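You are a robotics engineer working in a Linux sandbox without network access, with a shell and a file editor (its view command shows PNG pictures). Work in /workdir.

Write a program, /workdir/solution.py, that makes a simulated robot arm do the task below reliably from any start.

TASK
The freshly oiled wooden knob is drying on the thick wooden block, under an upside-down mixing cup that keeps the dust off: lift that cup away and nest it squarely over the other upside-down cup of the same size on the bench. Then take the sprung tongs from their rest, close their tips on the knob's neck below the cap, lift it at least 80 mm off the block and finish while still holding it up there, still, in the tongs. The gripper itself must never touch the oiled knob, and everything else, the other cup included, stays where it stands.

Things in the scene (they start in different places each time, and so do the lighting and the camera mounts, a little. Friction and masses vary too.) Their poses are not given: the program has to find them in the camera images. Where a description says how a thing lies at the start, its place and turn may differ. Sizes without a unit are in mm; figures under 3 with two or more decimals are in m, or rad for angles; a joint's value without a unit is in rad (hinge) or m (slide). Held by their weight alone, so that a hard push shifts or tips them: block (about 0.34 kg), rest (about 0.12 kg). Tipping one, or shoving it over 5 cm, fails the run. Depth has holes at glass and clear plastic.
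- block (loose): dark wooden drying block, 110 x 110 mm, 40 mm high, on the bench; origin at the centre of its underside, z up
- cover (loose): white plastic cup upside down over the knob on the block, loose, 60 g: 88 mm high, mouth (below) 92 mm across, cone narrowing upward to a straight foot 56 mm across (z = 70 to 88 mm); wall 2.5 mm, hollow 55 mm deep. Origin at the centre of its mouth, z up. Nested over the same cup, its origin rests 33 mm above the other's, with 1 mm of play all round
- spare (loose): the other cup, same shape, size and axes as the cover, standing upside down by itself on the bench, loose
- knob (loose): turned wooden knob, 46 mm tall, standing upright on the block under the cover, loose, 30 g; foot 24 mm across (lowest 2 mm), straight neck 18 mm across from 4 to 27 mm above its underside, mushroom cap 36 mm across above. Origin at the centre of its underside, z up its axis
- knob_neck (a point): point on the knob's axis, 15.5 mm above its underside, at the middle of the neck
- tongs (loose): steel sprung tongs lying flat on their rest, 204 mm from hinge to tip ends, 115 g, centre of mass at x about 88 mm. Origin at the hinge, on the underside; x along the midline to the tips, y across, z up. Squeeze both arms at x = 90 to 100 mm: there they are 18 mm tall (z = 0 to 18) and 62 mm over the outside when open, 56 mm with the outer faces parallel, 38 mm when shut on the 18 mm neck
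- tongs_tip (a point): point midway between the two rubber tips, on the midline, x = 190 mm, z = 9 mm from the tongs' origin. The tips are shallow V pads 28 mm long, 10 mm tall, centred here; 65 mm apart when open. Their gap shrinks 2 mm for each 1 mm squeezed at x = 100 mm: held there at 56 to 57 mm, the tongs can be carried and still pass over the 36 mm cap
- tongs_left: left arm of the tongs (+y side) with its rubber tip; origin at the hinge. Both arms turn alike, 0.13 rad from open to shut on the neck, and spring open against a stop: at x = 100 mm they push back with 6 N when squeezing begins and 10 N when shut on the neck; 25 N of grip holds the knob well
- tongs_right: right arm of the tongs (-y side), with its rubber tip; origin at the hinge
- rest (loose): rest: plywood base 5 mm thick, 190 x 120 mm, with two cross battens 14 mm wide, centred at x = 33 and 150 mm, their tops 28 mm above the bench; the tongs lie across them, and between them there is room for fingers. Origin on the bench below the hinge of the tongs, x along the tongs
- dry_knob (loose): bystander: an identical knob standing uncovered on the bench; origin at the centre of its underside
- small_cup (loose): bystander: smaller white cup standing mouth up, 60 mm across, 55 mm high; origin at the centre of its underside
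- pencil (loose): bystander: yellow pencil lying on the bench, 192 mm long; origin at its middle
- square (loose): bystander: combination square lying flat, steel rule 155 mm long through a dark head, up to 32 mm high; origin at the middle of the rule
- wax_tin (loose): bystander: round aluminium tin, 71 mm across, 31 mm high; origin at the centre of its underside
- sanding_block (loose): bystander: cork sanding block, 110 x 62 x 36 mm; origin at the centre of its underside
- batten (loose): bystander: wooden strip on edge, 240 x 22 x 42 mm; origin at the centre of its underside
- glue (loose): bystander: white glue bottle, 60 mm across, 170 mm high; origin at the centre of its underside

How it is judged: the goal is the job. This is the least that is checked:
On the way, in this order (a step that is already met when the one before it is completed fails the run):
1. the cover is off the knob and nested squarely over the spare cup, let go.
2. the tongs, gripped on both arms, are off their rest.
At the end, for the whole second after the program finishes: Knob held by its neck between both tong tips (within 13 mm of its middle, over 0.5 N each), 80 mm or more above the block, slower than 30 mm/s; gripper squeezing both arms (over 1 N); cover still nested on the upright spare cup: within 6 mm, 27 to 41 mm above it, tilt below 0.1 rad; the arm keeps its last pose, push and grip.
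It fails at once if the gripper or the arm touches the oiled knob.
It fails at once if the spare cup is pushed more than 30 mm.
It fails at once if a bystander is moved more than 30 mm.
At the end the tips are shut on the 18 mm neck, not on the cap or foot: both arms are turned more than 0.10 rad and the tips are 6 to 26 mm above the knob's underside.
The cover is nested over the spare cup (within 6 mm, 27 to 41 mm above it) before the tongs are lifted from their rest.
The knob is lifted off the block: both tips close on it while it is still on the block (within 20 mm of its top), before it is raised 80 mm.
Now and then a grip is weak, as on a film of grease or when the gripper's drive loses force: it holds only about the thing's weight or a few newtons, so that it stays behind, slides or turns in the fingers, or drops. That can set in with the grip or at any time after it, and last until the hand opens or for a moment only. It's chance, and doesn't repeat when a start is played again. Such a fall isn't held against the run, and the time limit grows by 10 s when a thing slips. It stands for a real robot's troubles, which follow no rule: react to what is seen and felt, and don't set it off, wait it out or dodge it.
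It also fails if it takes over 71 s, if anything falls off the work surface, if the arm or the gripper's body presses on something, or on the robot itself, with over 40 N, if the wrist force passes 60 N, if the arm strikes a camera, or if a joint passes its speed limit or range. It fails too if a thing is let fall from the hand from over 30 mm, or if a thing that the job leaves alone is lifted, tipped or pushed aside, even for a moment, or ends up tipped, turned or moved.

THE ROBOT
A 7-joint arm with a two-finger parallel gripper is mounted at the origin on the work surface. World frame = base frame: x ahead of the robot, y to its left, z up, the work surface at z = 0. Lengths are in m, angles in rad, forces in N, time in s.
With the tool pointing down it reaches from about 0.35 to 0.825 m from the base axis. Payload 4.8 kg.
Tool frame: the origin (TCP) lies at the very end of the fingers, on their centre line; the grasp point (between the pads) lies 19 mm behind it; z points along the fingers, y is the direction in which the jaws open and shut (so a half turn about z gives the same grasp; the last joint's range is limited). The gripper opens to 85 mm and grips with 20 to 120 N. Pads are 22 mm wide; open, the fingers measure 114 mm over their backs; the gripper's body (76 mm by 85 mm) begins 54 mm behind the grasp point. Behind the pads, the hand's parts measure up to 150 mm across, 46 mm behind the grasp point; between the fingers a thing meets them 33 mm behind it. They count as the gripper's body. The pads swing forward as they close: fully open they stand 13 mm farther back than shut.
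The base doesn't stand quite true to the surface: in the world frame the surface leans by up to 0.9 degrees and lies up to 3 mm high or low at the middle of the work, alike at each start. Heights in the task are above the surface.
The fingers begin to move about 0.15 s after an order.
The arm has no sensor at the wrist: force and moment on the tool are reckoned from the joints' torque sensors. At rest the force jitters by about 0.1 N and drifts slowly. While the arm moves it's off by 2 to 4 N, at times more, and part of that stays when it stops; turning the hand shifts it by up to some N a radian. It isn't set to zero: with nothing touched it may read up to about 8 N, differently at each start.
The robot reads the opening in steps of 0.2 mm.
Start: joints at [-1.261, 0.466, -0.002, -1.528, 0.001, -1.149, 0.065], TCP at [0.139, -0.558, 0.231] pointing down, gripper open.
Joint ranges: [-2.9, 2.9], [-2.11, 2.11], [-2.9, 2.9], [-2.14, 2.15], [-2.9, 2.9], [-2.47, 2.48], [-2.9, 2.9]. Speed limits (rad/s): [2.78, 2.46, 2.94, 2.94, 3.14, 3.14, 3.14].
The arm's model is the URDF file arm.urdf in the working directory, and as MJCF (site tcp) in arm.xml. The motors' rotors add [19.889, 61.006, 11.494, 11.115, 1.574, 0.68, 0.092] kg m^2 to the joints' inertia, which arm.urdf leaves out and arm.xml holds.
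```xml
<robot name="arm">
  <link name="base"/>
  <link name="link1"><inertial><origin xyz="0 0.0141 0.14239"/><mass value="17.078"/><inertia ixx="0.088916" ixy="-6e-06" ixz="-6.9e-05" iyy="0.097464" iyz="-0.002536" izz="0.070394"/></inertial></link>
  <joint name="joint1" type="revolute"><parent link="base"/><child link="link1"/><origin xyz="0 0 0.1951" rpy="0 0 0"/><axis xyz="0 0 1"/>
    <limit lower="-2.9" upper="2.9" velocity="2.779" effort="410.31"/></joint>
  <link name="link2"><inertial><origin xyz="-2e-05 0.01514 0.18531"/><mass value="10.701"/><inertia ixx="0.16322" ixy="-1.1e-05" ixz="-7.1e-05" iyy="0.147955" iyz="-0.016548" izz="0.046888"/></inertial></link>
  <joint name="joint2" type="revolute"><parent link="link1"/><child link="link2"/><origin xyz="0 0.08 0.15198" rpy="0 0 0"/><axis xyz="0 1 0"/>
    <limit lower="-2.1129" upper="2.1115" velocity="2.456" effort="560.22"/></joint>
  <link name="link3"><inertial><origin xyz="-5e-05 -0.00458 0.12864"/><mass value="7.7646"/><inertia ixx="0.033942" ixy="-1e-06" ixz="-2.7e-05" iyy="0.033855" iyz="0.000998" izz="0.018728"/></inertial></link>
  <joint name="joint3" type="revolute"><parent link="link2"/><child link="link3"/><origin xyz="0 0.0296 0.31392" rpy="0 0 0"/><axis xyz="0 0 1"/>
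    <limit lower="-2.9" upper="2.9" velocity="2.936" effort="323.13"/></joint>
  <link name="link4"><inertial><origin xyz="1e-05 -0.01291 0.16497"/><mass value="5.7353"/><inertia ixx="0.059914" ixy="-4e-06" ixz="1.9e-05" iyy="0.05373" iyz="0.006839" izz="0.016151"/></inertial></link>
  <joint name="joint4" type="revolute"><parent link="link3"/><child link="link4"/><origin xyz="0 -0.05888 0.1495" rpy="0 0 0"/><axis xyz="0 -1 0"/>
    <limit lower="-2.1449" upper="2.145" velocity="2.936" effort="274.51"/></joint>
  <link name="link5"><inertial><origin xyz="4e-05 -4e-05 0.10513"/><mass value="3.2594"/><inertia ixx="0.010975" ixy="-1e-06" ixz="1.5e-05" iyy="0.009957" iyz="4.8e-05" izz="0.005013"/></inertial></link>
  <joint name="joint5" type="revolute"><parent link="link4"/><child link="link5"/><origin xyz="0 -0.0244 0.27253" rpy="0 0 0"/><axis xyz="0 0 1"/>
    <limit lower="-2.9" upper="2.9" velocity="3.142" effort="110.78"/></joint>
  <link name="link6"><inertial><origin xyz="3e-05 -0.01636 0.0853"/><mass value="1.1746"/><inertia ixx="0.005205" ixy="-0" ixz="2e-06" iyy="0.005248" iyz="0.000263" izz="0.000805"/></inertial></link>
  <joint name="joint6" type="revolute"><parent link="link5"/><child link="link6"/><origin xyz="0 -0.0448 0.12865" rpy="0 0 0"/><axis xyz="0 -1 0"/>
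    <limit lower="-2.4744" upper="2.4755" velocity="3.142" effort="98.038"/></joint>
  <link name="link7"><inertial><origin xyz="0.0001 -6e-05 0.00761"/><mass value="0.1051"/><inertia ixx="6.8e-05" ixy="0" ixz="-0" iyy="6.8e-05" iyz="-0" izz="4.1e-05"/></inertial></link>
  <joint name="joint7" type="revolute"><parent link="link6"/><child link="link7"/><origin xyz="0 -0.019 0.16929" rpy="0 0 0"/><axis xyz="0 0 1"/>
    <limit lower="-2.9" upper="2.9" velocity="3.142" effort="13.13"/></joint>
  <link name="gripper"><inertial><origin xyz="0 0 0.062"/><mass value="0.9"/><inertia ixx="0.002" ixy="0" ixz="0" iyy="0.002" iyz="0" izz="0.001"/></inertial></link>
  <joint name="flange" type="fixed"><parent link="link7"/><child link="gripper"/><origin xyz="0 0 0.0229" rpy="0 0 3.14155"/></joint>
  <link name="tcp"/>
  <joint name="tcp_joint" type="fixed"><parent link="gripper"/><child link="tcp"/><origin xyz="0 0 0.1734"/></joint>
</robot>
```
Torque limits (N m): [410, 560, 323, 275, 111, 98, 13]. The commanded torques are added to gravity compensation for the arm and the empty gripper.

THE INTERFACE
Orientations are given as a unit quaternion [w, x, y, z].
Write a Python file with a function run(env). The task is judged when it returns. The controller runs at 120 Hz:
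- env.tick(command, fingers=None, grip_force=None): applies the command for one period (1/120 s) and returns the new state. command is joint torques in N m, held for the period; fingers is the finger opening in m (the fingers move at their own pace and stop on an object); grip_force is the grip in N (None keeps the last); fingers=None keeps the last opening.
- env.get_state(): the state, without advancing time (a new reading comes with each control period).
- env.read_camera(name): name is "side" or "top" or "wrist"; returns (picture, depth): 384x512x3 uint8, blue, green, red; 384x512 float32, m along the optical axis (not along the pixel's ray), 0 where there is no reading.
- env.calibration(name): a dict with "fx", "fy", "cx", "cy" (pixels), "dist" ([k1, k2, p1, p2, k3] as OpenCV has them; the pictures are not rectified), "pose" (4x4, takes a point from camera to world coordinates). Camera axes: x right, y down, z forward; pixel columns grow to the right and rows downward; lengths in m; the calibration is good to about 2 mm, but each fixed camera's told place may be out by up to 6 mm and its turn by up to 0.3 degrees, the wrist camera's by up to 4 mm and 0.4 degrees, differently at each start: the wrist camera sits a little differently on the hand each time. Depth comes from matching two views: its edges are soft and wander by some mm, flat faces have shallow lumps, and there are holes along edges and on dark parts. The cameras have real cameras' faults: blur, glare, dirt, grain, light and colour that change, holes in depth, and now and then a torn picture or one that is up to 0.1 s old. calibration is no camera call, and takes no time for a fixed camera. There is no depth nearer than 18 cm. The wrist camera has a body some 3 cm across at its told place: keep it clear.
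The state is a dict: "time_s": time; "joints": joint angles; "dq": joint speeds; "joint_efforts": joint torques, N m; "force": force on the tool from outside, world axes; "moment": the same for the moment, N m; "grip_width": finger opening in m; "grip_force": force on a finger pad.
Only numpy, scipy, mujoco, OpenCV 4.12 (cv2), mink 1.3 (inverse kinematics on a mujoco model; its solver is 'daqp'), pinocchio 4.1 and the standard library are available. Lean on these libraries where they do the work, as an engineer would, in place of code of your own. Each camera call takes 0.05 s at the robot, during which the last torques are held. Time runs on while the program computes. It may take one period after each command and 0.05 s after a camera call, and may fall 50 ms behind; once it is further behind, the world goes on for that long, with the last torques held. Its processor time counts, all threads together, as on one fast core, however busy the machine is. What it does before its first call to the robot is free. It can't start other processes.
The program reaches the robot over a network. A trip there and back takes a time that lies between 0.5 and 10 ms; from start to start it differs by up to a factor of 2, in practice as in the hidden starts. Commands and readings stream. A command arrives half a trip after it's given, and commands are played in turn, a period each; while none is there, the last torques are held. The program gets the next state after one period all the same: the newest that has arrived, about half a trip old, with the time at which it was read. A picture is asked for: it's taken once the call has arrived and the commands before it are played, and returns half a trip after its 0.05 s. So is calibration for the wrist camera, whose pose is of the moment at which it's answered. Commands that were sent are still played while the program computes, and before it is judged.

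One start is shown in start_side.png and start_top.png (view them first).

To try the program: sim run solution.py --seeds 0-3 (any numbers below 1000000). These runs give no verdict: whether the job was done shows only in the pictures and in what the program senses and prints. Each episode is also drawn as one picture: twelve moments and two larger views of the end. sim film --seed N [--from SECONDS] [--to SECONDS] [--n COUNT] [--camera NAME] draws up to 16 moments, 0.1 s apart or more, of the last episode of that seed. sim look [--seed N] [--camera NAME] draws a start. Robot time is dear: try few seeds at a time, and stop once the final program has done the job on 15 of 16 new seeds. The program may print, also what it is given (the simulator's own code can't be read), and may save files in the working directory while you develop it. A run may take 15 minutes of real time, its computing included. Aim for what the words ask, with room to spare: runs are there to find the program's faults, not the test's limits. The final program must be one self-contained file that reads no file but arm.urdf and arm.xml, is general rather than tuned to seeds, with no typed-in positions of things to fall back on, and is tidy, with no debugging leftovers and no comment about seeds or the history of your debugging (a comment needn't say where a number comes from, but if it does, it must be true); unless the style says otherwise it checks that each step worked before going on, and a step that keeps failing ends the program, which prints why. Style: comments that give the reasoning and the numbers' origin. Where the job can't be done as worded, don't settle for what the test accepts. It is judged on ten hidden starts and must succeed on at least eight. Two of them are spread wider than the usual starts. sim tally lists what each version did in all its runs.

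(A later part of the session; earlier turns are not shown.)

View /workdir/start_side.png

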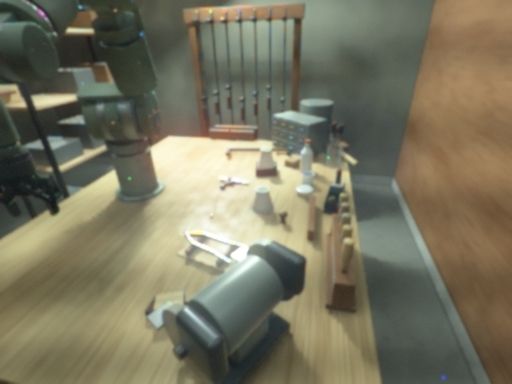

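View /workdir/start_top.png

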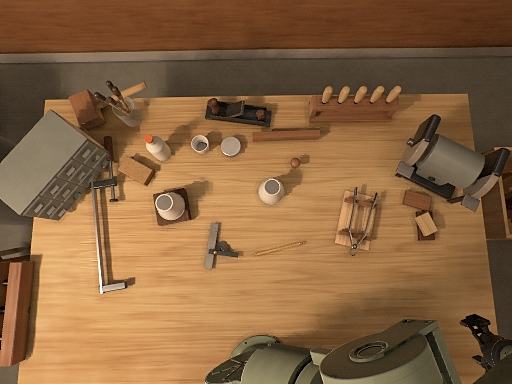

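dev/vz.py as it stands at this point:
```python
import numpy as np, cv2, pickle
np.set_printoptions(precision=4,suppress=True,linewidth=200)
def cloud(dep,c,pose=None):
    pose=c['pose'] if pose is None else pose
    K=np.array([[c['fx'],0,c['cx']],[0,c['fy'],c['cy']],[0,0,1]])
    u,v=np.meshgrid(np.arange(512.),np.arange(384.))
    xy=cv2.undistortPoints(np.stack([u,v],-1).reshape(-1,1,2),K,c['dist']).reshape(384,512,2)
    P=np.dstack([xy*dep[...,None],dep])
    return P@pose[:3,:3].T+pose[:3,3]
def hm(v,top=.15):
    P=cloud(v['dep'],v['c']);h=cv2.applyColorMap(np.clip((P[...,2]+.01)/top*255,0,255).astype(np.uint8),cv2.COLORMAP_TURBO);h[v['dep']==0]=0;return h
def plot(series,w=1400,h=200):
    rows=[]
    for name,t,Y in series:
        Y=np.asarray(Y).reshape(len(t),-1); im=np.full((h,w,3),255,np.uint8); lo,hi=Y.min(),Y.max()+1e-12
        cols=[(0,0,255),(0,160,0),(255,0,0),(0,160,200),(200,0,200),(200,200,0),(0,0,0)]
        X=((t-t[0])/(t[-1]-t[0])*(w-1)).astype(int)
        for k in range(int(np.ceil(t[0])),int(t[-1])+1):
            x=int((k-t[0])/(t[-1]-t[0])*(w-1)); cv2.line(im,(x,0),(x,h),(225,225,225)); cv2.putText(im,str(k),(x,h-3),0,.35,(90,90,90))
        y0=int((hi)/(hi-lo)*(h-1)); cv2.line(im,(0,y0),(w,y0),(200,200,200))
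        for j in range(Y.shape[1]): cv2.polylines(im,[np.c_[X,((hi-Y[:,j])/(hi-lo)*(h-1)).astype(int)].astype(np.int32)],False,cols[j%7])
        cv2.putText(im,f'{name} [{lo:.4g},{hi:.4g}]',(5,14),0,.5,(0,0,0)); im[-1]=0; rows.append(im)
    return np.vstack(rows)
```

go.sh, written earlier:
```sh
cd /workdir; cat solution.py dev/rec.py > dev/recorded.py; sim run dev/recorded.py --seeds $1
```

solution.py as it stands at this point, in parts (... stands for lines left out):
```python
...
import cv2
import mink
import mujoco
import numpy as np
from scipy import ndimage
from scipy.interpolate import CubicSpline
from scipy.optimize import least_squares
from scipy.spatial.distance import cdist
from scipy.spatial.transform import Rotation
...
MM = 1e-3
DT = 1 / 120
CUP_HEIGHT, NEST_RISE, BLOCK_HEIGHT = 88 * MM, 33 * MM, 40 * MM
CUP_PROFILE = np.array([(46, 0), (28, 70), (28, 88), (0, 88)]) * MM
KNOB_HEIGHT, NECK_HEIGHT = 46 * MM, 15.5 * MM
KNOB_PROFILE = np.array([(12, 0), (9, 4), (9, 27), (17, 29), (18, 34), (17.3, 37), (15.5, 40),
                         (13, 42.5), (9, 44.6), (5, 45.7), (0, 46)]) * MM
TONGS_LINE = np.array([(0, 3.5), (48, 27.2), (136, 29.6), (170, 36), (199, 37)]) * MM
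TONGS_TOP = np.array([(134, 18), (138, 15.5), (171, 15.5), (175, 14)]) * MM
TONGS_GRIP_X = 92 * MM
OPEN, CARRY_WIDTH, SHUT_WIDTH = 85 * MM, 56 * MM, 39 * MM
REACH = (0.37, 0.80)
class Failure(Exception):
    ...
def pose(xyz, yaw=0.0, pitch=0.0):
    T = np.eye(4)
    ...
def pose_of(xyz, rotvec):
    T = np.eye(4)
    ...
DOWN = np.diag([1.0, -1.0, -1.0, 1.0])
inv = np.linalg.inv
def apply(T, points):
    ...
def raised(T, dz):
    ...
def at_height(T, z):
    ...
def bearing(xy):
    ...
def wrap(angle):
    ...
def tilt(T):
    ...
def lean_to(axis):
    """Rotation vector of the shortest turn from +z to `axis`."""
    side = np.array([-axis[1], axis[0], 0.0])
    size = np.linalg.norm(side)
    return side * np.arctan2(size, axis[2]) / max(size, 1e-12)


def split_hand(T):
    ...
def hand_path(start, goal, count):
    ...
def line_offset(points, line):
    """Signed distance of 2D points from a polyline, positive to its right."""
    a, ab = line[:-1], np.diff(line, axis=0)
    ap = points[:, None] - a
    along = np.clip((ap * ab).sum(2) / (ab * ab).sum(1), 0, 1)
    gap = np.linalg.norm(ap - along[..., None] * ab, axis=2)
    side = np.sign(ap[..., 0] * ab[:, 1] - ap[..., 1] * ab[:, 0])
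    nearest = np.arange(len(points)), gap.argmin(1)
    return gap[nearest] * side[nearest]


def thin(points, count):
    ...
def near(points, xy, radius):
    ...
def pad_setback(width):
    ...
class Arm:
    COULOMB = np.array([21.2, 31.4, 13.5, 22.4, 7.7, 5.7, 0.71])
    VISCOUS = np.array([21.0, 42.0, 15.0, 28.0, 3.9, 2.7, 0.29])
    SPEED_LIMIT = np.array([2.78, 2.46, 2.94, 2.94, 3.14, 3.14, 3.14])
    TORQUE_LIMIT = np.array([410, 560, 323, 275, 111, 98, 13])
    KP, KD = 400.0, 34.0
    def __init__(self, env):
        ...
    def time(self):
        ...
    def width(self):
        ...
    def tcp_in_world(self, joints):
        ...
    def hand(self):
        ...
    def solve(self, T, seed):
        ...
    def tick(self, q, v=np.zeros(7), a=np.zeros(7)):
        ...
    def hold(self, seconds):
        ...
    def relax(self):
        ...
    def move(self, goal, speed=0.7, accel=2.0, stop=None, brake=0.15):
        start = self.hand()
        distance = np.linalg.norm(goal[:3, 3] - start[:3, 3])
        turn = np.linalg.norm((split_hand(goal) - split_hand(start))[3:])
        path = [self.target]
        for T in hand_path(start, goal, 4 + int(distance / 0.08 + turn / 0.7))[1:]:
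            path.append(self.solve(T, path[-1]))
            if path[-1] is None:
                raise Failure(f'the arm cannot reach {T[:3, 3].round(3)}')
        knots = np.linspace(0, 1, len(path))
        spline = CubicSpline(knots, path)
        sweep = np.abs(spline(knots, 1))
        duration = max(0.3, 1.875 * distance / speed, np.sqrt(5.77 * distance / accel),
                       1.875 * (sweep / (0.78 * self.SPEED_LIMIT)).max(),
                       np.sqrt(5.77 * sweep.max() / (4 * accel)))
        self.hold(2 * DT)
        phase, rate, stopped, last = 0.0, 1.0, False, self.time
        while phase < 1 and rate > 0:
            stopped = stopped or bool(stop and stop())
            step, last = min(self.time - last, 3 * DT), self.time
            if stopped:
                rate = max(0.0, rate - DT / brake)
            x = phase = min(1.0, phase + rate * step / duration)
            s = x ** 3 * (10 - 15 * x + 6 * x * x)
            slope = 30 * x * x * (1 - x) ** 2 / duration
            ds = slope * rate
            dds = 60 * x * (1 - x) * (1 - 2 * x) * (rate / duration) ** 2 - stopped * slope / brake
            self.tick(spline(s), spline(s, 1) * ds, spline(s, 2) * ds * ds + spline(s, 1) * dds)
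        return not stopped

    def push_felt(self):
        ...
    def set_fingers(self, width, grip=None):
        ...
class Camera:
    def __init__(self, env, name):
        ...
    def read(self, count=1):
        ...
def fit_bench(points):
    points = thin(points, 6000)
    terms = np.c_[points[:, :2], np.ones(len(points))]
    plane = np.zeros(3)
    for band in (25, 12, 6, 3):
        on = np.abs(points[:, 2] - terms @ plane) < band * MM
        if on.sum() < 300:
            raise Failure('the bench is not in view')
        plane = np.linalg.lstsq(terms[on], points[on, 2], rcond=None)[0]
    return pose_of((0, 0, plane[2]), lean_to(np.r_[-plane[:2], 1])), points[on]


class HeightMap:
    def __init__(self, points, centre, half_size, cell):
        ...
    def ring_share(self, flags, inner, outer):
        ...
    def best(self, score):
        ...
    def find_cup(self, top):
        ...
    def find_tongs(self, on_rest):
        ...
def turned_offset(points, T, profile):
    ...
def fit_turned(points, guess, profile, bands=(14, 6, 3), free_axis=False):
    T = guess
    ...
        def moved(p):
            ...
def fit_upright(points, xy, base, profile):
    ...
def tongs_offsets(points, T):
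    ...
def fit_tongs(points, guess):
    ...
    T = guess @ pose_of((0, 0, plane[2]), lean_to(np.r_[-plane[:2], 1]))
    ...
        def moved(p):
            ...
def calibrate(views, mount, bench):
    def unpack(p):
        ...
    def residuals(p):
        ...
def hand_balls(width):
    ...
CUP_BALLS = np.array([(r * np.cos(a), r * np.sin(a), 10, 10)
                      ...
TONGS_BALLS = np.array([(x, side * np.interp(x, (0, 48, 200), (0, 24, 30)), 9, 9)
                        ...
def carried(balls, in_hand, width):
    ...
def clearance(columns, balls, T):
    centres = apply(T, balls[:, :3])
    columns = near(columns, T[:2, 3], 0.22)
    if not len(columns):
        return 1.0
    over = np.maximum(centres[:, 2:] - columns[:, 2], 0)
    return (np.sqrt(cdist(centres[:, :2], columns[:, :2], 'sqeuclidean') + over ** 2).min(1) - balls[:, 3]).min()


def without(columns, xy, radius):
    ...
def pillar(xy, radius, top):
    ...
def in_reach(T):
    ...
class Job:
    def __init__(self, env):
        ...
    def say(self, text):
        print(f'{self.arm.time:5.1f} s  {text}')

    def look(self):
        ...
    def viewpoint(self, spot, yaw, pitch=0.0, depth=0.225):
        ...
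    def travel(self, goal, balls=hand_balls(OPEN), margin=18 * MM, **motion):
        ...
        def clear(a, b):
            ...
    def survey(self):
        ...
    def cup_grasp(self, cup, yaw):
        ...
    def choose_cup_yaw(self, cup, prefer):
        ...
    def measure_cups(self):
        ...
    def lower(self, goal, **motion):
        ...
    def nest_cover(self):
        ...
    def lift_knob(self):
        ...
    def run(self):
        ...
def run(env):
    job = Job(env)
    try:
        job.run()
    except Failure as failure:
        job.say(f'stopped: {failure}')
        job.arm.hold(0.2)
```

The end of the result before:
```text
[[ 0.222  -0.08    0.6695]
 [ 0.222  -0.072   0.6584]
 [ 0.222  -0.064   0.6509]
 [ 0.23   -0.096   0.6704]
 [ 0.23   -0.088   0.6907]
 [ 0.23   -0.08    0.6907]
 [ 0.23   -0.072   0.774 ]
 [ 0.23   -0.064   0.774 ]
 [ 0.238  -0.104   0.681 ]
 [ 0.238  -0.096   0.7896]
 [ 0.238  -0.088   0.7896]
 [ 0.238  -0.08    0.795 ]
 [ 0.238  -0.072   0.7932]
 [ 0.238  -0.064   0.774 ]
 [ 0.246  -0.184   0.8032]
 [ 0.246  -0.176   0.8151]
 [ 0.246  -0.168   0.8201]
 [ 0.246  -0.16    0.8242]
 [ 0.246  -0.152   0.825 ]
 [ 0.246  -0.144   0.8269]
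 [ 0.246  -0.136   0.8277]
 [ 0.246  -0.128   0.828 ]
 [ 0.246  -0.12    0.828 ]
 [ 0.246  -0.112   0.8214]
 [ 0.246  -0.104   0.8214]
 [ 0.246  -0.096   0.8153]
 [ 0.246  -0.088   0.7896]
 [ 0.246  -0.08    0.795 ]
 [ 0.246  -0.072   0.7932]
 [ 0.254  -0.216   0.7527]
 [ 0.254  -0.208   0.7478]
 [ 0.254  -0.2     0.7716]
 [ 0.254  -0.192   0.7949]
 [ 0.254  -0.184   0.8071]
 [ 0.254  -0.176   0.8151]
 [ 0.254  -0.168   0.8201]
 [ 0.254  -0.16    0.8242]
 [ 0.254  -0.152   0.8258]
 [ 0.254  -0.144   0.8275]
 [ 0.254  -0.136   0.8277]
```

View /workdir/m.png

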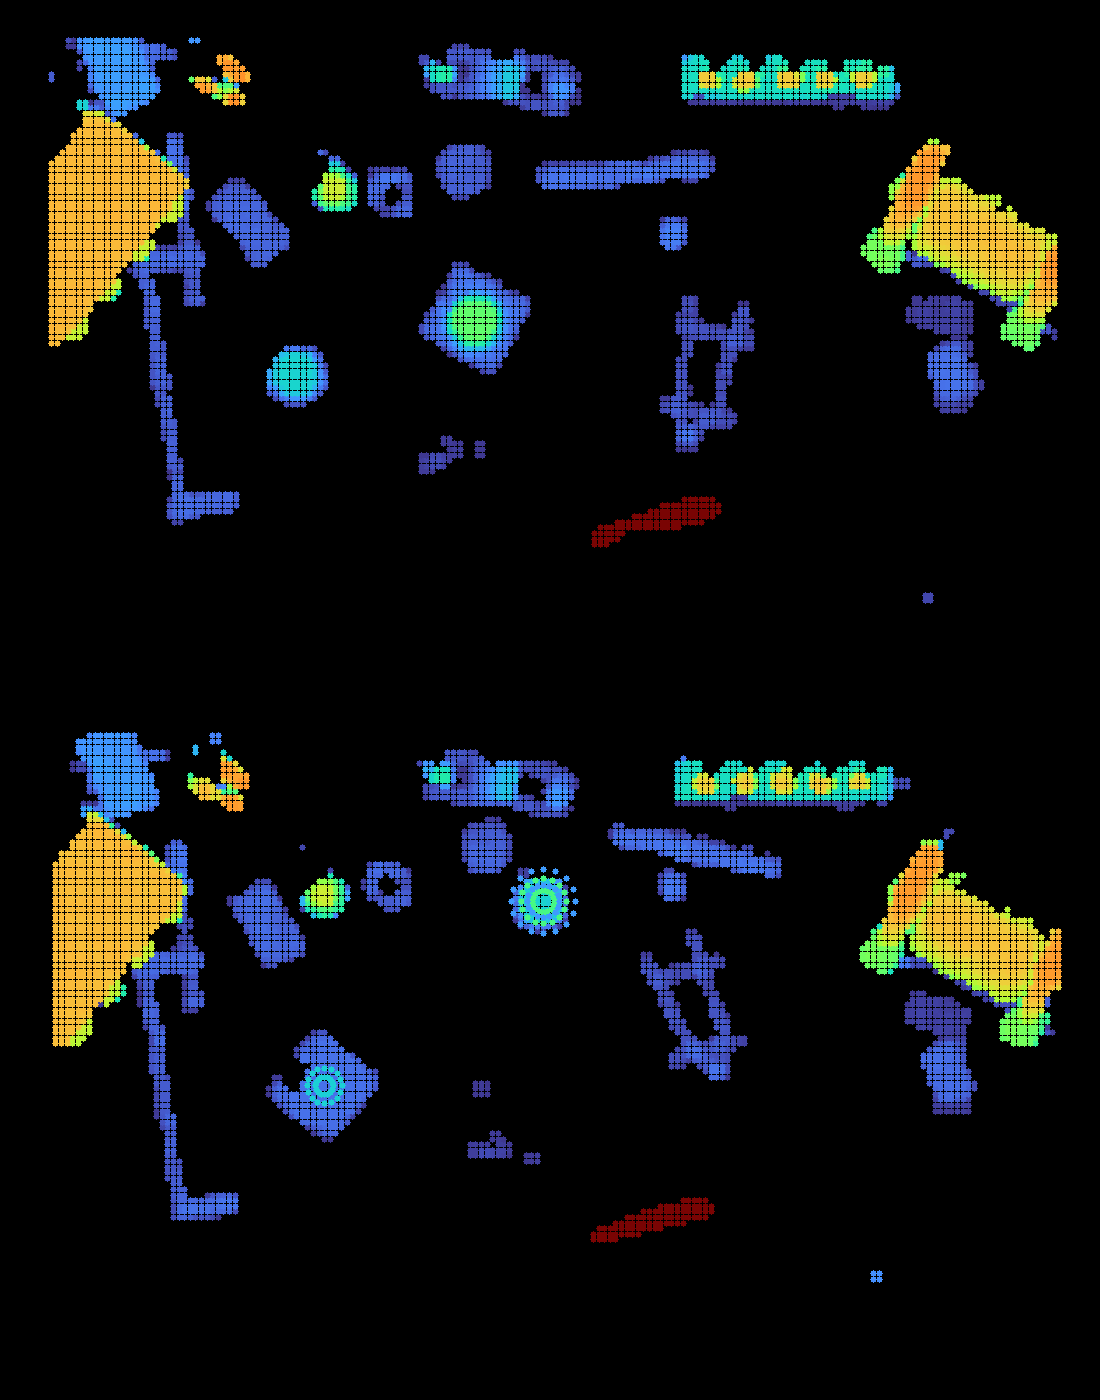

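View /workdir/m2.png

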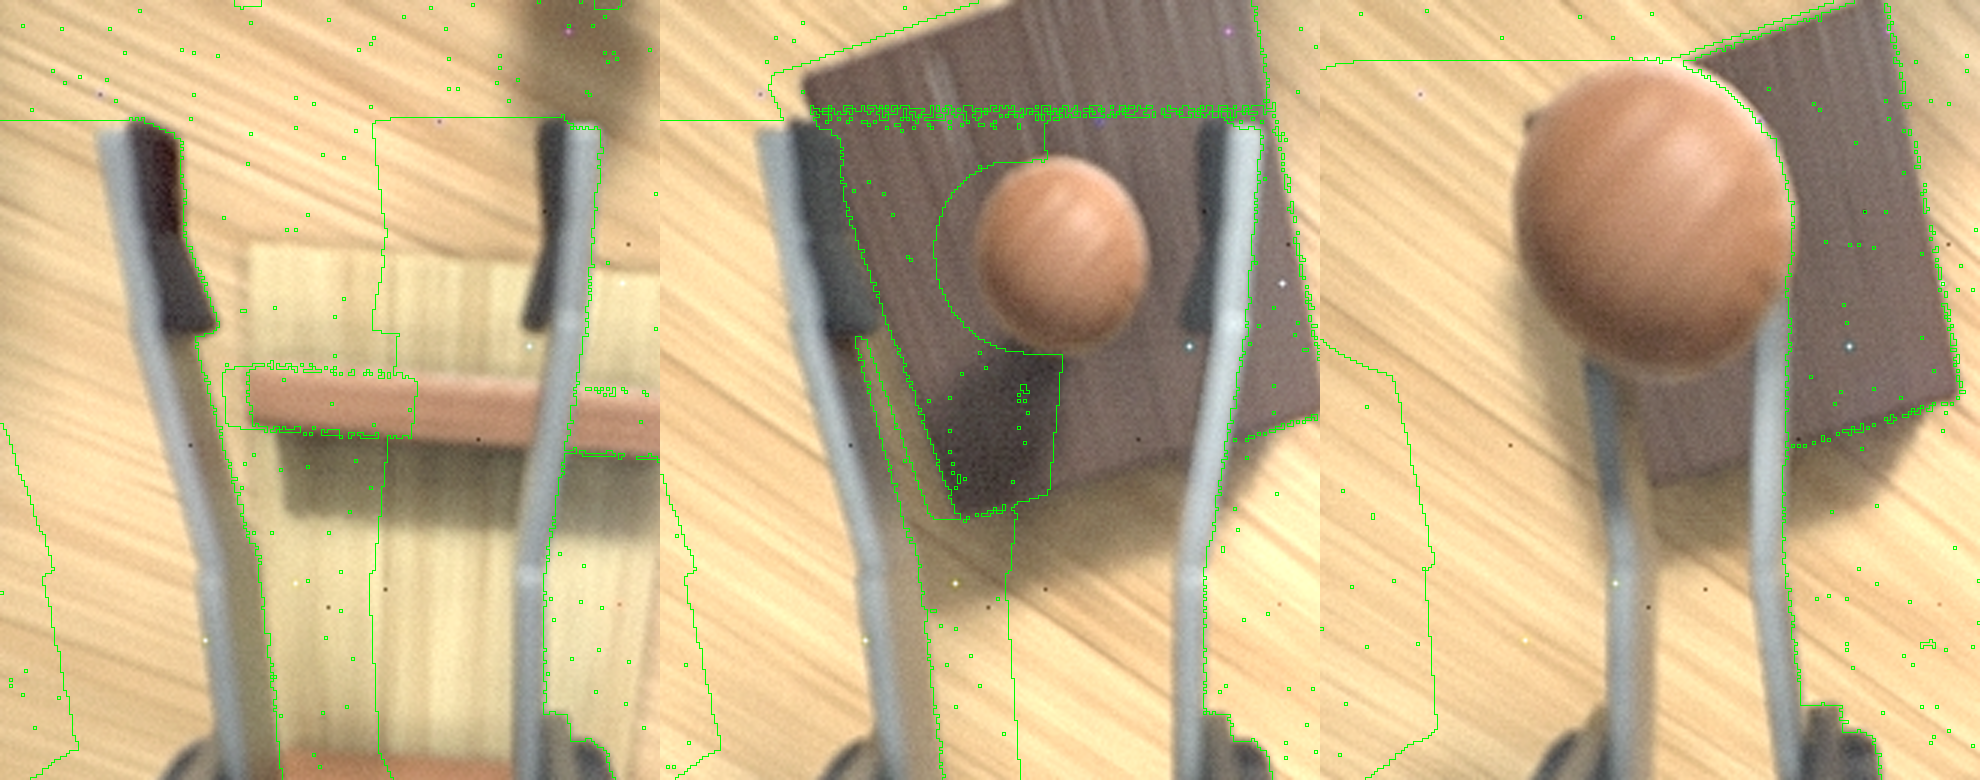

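```bash
cd /workdir; cat > dev/t4.py <<'E'
import sys,pickle; sys.path.insert(0,'.');sys.path.insert(0,'dev')
from vz import *
from solution import *
S,shots,cal,job=pickle.load(open('data/r023770.pkl','rb'))
c=cal['wrist'];K=np.array([[c['fx'],0,c['cx']],[0,c['fy'],c['cy']],[0,0,1]])
n,(im,dep),st,m,b=[s for s in shots if 21<s[2]['time_s']<22][0]
in_hand=inv(pose((TONGS_GRIP_X,0,-5e-3-pad_setback(.056)))@DOWN)
T=inv(in_hand)@m
H=cv2.morphologyEx(cv2.morphologyEx((dep==0).astype(np.uint8),cv2.MORPH_OPEN,np.ones((3,3))),cv2.MORPH_CLOSE,np.ones((1,1)))
def bp(u,v,z):
    r=T[:3,:3]@np.r_[cv2.undistortPoints(np.array([[[u,v]]],float),K,c['dist']).ravel(),1];p=T[:3,3]+r*(z*1e-3-T[2,3])/r[2]
    a=(62-56.3)/200*np.sign(p[1]);q=pose((0,0,0),a)[:3,:3]@p
    return (q*1e3).round(1)
for v in list(range(38,50,2))+list(range(50,240,8)):
    e=np.nonzero((H[v,:-1]==1)&(H[v,1:]==0))[0]+.5
    e=e[(e>120)&(e<320)]
    if len(e)>=2: print(v,e,bp(e[0],v,4 if v<112 else 2.5 if v<185 else 0),bp(e[-1],v,15.5 if v<185 else 18))
for u in (135,140,145,270,275,282,287): v=np.argmax(H[25:,u])+24.5;print(u,v,bp(u,v,14))
E
python dev/t4.py
```

```text
40 [137.5 278.5] [201.9  38.6   4. ] [199.7 -36.1  15.5]
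42 [142.5 279.5] [201.3  36.4   4. ] [199.  -36.5  15.5]
44 [147.5 289.5] [200.6  34.3   4. ] [198.2 -40.6  15.5]
46 [149.5 289.5] [199.8  33.4   4. ] [197.5 -40.6  15.5]
48 [149.5 289.5] [199.1  33.5   4. ] [196.8 -40.7  15.5]
50 [149.5 289.5] [198.3  33.6   4. ] [196.1 -40.7  15.5]
58 [149.5 289.5] [195.1  34.    4. ] [193.3 -40.7  15.5]
66 [150.5 287.5] [192.   33.9   4. ] [190.4 -39.9  15.5]
74 [150.5 287.5] [188.7  34.3   4. ] [187.4 -39.9  15.5]
82 [152.5 286.5] [185.4  33.7   4. ] [184.4 -39.5  15.5]
90 [155.5 285.5] [182.1  32.6   4. ] [181.3 -39.1  15.5]
98 [158.5 285.5] [178.7  31.6   4. ] [178.2 -39.2  15.5]
106 [161.5 284.5] [175.2  30.4   4. ] [175.  -38.8  15.5]
114 [154.5 283.5] [171.5  34.8   2.5] [171.8 -38.3  15.5]
122 [156.5 171.5 282.5] [167.8  34.2   2.5] [168.5 -37.9  15.5]
130 [158.5 171.5 280.5] [164.   33.6   2.5] [165.1 -37.   15.5]
138 [161.5 173.5 279.5] [160.2  32.5   2.5] [161.7 -36.5  15.5]
146 [163.5 278.5] [156.3  31.8   2.5] [158.2 -36.1  15.5]
154 [165.5 276.5] [152.4  31.1   2.5] [154.6 -35.1  15.5]
162 [167.5 275.5] [148.3  30.4   2.5] [150.9 -34.6  15.5]
170 [170.5 274.5] [144.2  29.2   2.5] [147.2 -34.1  15.5]
178 [171.5 272.5] [139.9  29.    2.5] [143.4 -33.1  15.5]
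186 [175.5 271.5] [134.8  28.    0. ] [140.3 -32.5  18. ]
194 [176.5 270.5] [130.3  27.8   0. ] [136.4 -31.9  18. ]
202 [176.5 270.5] [125.7  28.2   0. ] [132.4 -31.9  18. ]
210 [177.5 270.5] [121.   27.9   0. ] [128.3 -31.8  18. ]
218 [178.5 270.5] [116.2  27.7   0. ] [124.2 -31.8  18. ]
226 [179.5 270.5] [111.3  27.5   0. ] [119.9 -31.8  18. ]
234 [180.5 270.5] [106.3  27.2   0. ] [115.6 -31.7  18. ]
135 39.5 [200.2  35.4  14. ]
140 40.5 [199.9  33.3  14. ]
145 43.5 [198.9  31.4  14. ]
270 38.5 [200.7 -32.6  14. ]
275 38.5 [200.6 -34.7  14. ]
282 42.5 [199.1 -37.7  14. ]
287 42.5 [199.  -39.8  14. ]
```

```bash
cd /workdir; cp solution.py dev/v1.py; cat > solution.py <<'E'
"""Nest the cover over the spare cup, then lift the oiled knob with the sprung tongs.

1. The top camera finds both cups and the tongs roughly, and maps everything that is in the way.
2. The wrist camera looks at the cups from four sides. That measures them, and also the camera's
   own mount and the lean of the bench, which are told too loosely for a nest with 1 mm of play.
3. The cover is gripped by its foot and lowered over the spare cup until it is felt to seat.
4. The tongs are carried half shut, lowered over the cap, shut on the neck and raised.

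Every step is checked by sight or feel. After a slip the thing is put down or found again, and
gripped afresh. Poses are 4x4 matrices in the bench frame (z = 0 on the bench) unless named otherwise.
"""
import cv2
import mink
import mujoco
import numpy as np
from numpy.linalg import inv, norm
from scipy import ndimage
from scipy.interpolate import CubicSpline
from scipy.optimize import least_squares
from scipy.spatial import cKDTree
from scipy.spatial.distance import cdist
from scipy.spatial.transform import Rotation

cv2.setNumThreads(1)    # all threads' time is charged, so more of them gain nothing
MM = 1e-3
DT = 1 / 120
ATTEMPTS = 4

# Sizes from the task text. Profiles are (radius, height), from the bottom up.
CUP_HEIGHT, CUP_FOOT, NEST_RISE, BLOCK_HEIGHT = 88 * MM, 56 * MM, 33 * MM, 40 * MM
CUP_PROFILE = np.array([(46, 0), (28, 70), (28, 88), (0, 88)]) * MM
KNOB_HEIGHT, NECK_HEIGHT, CAP_RADIUS = 46 * MM, 15.5 * MM, 18 * MM
OPEN = 85 * MM
TONGS_OPEN, TONGS_CARRY, TONGS_SHUT = 62 * MM, 56 * MM, 38 * MM

# Shapes that the text leaves out, measured in the wrist camera's depth: the dome of the cap; the
# middle line (x, y) and the top edge (x, z) of an arm of the open tongs.
CAP_WIDEST = 34 * MM
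KNOB_PROFILE = np.array([(12, 0), (9, 4), (9, 27), (17, 29), (18, 34), (17.3, 37), (15.5, 40),
                         (13, 42.5), (9, 44.6), (5, 45.7), (0, 46)]) * MM
TONGS_LINE = np.array([(0, 3.5), (48, 27.2), (136, 29.6), (170, 36), (199, 37)]) * MM
TONGS_TOP = np.array([(134, 18), (138, 15.5), (171, 15.5), (175, 14)]) * MM
# Points on the edges that outline the held tongs in the wrist camera, given for open arms: inside
# of the left arm, outside of the right arm, and the ends of both tips.
TONGS_OUTLINE = np.array([
    (122, 27.9, 0), (132, 28, 0), (148, 30.3, 2.5), (164, 33.5, 2.5), (182, 32.7, 4), (194, 34, 4),
    (126, -31.8, 18), (136, -32, 18), (150, -34.5, 15.5), (165, -37, 15.5), (180, -39.2, 15.5),
    (194, -40.7, 15.5), (200.3, 35.5, 14), (200.3, 37, 14), (200.3, -33.5, 14), (200.3, -35, 14)]) * MM

# In the zone meant for squeezing, near the centre of mass (88 mm), since the half shut tongs are
# held by no more than their own spring.
TONGS_GRIP_X = 92 * MM
# Where the neck must be in the carried tongs. The tips' middle is at x = 190 mm, but the arms turn
# under the pads as they shut, which draws the tongs back by about 3 mm.
TONGS_PINCH = np.array([187, 0, 9]) * MM
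CUP_GRIP, TONGS_GRIP = 25.0, 35.0   # N; 25 N is said to hold the knob well
LIFT = 100 * MM                     # 80 mm are asked for
REACH = (0.36, 0.81)                # just inside the stated reach with the tool down


class Failure(Exception):
    """The job cannot go on; the message says why."""


class Setback(Exception):
    """One attempt at a step went wrong; another may work."""


# ---------------------------------------------------------------- geometry

DOWN = np.diag([1.0, -1.0, -1.0, 1.0])      # turns a z-up frame into a tool frame pointing down


def pose_of(xyz, rotvec):
    T = np.eye(4)
    T[:3, :3] = Rotation.from_rotvec(rotvec).as_matrix()
    T[:3, 3] = xyz
    return T


def pose(xyz=(0, 0, 0), yaw=0.0, pitch=0.0):
    T = np.eye(4)
    T[:3, :3] = Rotation.from_euler('ZY', [yaw, pitch]).as_matrix()
    T[:3, 3] = xyz
    return T


def apply(T, points):
    return np.asarray(points) @ T[:3, :3].T + T[:3, 3]


def raised(T, dz):
    return pose((0, 0, dz)) @ T


def backed(T, distance):
    """A tool pose drawn back along its fingers."""
    return T @ pose((0, 0, -distance))


def bearing(xy):
    return np.arctan2(xy[1], xy[0])


def wrap(angle):
    return (angle + np.pi) % (2 * np.pi) - np.pi


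def lean_to(axis):
    """Rotation vector of the shortest turn from +z to `axis`."""
    side = np.array([-axis[1], axis[0], 0.0])
    return side * np.arctan2(norm(side), axis[2]) / max(norm(side), 1e-12)


def tilt(T):
    return norm(lean_to(T[:3, 2]))


def split_hand(T):
    """A tool pose as position, lean and yaw. The yaw is kept within half a turn of the direction
    from the base, so that interpolating it never winds the last joint past its range."""
    lean = lean_to(-T[:3, 2])
    x_axis = Rotation.from_rotvec(-lean).apply(T[:3, 0])
    ahead = bearing(T[:2, 3])
    return np.r_[T[:3, 3], lean, ahead + wrap(bearing(x_axis) - ahead)]


def hand_path(start, goal, step, turn_step):
    """Tool poses along a straight line, ends included, no farther apart than the steps given."""
    a, b = split_hand(start), split_hand(goal)
    count = 4 + int(norm((b - a)[:3]) / step + norm((b - a)[3:]) / turn_step)
    return [pose_of(s[:3], s[3:6]) @ pose(yaw=s[6]) @ DOWN for s in np.linspace(a, b, count)]


def line_offset(points, line):
    """Signed distance of 2D points from a polyline, positive to its right."""
    ab, ap = np.diff(line, axis=0), points[:, None] - line[:-1]
    along = np.clip((ap * ab).sum(2) / (ab * ab).sum(1), 0, 1)
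    gap = norm(ap - along[..., None] * ab, axis=2)
    side = np.sign(ap[..., 0] * ab[:, 1] - ap[..., 1] * ab[:, 0])
    nearest = np.arange(len(points)), gap.argmin(1)
    return gap[nearest] * side[nearest]


def thin(points, count):
    return points[::len(points) // count + 1]


def within(points, xy, radius):
    return ((points[:, :2] - xy[:2]) ** 2).sum(1) < radius ** 2


def near(points, xy, radius):
    return points[within(points, xy, radius)]


def pad_setback(width):
    """How far the finger ends stand behind the TCP. They swing on a link, whose length and start
    are set here to give the stated 13 mm when fully open."""
    link, start = 57.5 * MM, -5.5 * MM
    return np.sqrt(link ** 2 - start ** 2) - np.sqrt(link ** 2 - (start + width / 2) ** 2)


def tool_pose(finger_ends, width):
    """The TCP pose that puts the finger ends at a pose, at this opening."""
    return finger_ends @ pose((0, 0, pad_setback(width)))


# ---------------------------------------------------------------- the arm

class Arm:
    """Computed-torque control along straight, minimum-jerk tool paths."""

    # Joint friction, fitted to logged moves. Joint 3 hardly moved in them: its figures are rough.
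    COULOMB = np.array([21.2, 31.4, 13.5, 22.4, 7.7, 5.7, 0.71])
    VISCOUS = np.array([21.0, 42.0, 15.0, 28.0, 3.9, 2.7, 0.29])
    SPEED_LIMIT = np.array([2.78, 2.46, 2.94, 2.94, 3.14, 3.14, 3.14])
    TORQUE_LIMIT = np.array([410, 560, 323, 275, 111, 98, 13])
    KP, KD = 400.0, 34.0    # 20 rad/s, well damped: stable with two periods of network delay
    FINGER_DELAY = 0.15
    STILL = np.zeros(7)

    def __init__(self, env):
        self.model = mujoco.MjModel.from_xml_path('arm.xml')
        self.model.opt.gravity[:] = 0       # the robot compensates for gravity itself
        self.model.opt.disableflags |= mujoco.mjtDisableBit.mjDSBL_LIMIT
        self.data = mujoco.MjData(self.model)
        self.config = mink.Configuration(self.model)
        self.tool_task = mink.FrameTask('tcp', 'site', 1.0, 0.5)
        # The spare freedom is used to keep joint 3 at zero, and so the elbow up.
        self.elbow_task = mink.PostureTask(self.model, cost=[0, 0, 0.02, 0, 0, 0, 0])
        self.elbow_task.set_target(np.zeros(7))
        self.limits = [mink.ConfigurationLimit(self.model, min_distance_from_limits=0.03)]
        self.env = env
        self.state = env.get_state()
        self.target = self.state['joints'].copy()
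        self.coulomb = self.COULOMB.copy()
        self.breakaway = np.zeros(7)
        self.fingers, self.grip = OPEN, CUP_GRIP
        self.upward_forces = [self.state['force'][2]]
        self.moved_at = self.time
        self.bench = np.eye(4)              # the bench frame in the world

    @property
    def time(self):
        return self.state['time_s']

    @property
    def width(self):
        return self.state['grip_width']

    @property
    def pad_force(self):
        return self.state['grip_force']

    def tcp_in_world(self, joints):
        self.data.qpos[:] = joints
        mujoco.mj_kinematics(self.model, self.data)
        T = np.eye(4)
        T[:3, :3], T[:3, 3] = self.data.site_xmat[0].reshape(3, 3), self.data.site_xpos[0]
        return T

    def hand(self):
        return inv(self.bench) @ self.tcp_in_world(self.target)

    def solve(self, T, seed):
        """Joint angles for a tool pose, or None."""
        self.config.update(seed)
        self.tool_task.set_target(mink.SE3.from_matrix(self.bench @ T))
        for _ in range(20):
            step = mink.solve_ik(self.config, [self.tool_task, self.elbow_task], 1.0, 'daqp', 1e-7,
                                 limits=self.limits)
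            self.config.integrate_inplace(step / max(1.0, 2 * np.abs(step).max()), 1.0)
            if np.abs(step).max() < 2e-3:
                break
        missed = norm(self.tool_task.compute_error(self.config)) > 2e-3
        return None if missed else self.config.q.copy()

    def tick(self, q, v=STILL, a=STILL):
        joints, speeds = self.state['joints'], self.state['dq']
        error = q - joints
        feedback = self.KP * error + self.KD * (v - speeds)
        self.data.qpos[:], self.data.qvel[:], self.data.qacc[:] = joints, v, a + feedback
        mujoco.mj_inverse(self.model, self.data)
        # Friction is cancelled in the direction in which the joint should be going when the command
        # lands. Its size is learnt only while the joint slides: at rest the estimate would wind up.
        way = np.clip((v + 0.015 * a + 6 * error) / 0.004, -1, 1)
        sliding = (np.abs(v) > 0.01) & (speeds * way > 0.005)
        self.coulomb += 3 * DT * self.model.dof_armature * feedback * way * sliding
        self.coulomb = np.clip(self.coulomb, 0.4 * self.COULOMB, 1.8 * self.COULOMB)
        # A joint stuck short of its target gets a growing push, which ends as soon as it moves.
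        stuck = (np.abs(speeds) < 0.004) & (np.abs(error) > 4e-4)
        self.breakaway = np.where(stuck, np.minimum(self.breakaway + 3 * DT, 0.8), 0.6 * self.breakaway)
        torque = (self.data.qfrc_inverse + self.VISCOUS * v
                  + self.coulomb * (way + self.breakaway * np.sign(error)))
        torque = np.clip(torque, -0.7 * self.TORQUE_LIMIT, 0.7 * self.TORQUE_LIMIT)
        self.state = self.env.tick(torque, self.fingers, self.grip)
        self.upward_forces = self.upward_forces[-35:] + [self.state['force'][2]]
        self.target = q
        if v.any():
            self.moved_at = self.time

    def hold(self, seconds):
        for _ in range(round(seconds / DT)):
            self.tick(self.target)

    def park(self):
        """Get ready for a picture: stand for longer than a stale one is old, then leave the arm to
        its joint friction, so that no held torque can move it while the program computes."""
        self.hold(self.moved_at + 0.18 - self.time)
        self.state = self.env.tick(self.STILL, self.fingers, self.grip)

    def move(self, goal, speed=0.7, accel=2.0, stop=None, brake=0.2):
        """Go straight to a tool pose. If `stop()` fires, halt in `brake` seconds and return False."""
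        start = self.hand()
        path = [self.target]
        for T in hand_path(start, goal, 0.08, 0.7)[1:]:
            path.append(self.solve(T, path[-1]))
            if path[-1] is None:
                raise Failure(f'the arm cannot reach {T[:3, 3].round(3)}')
        knots = np.linspace(0, 1, len(path))
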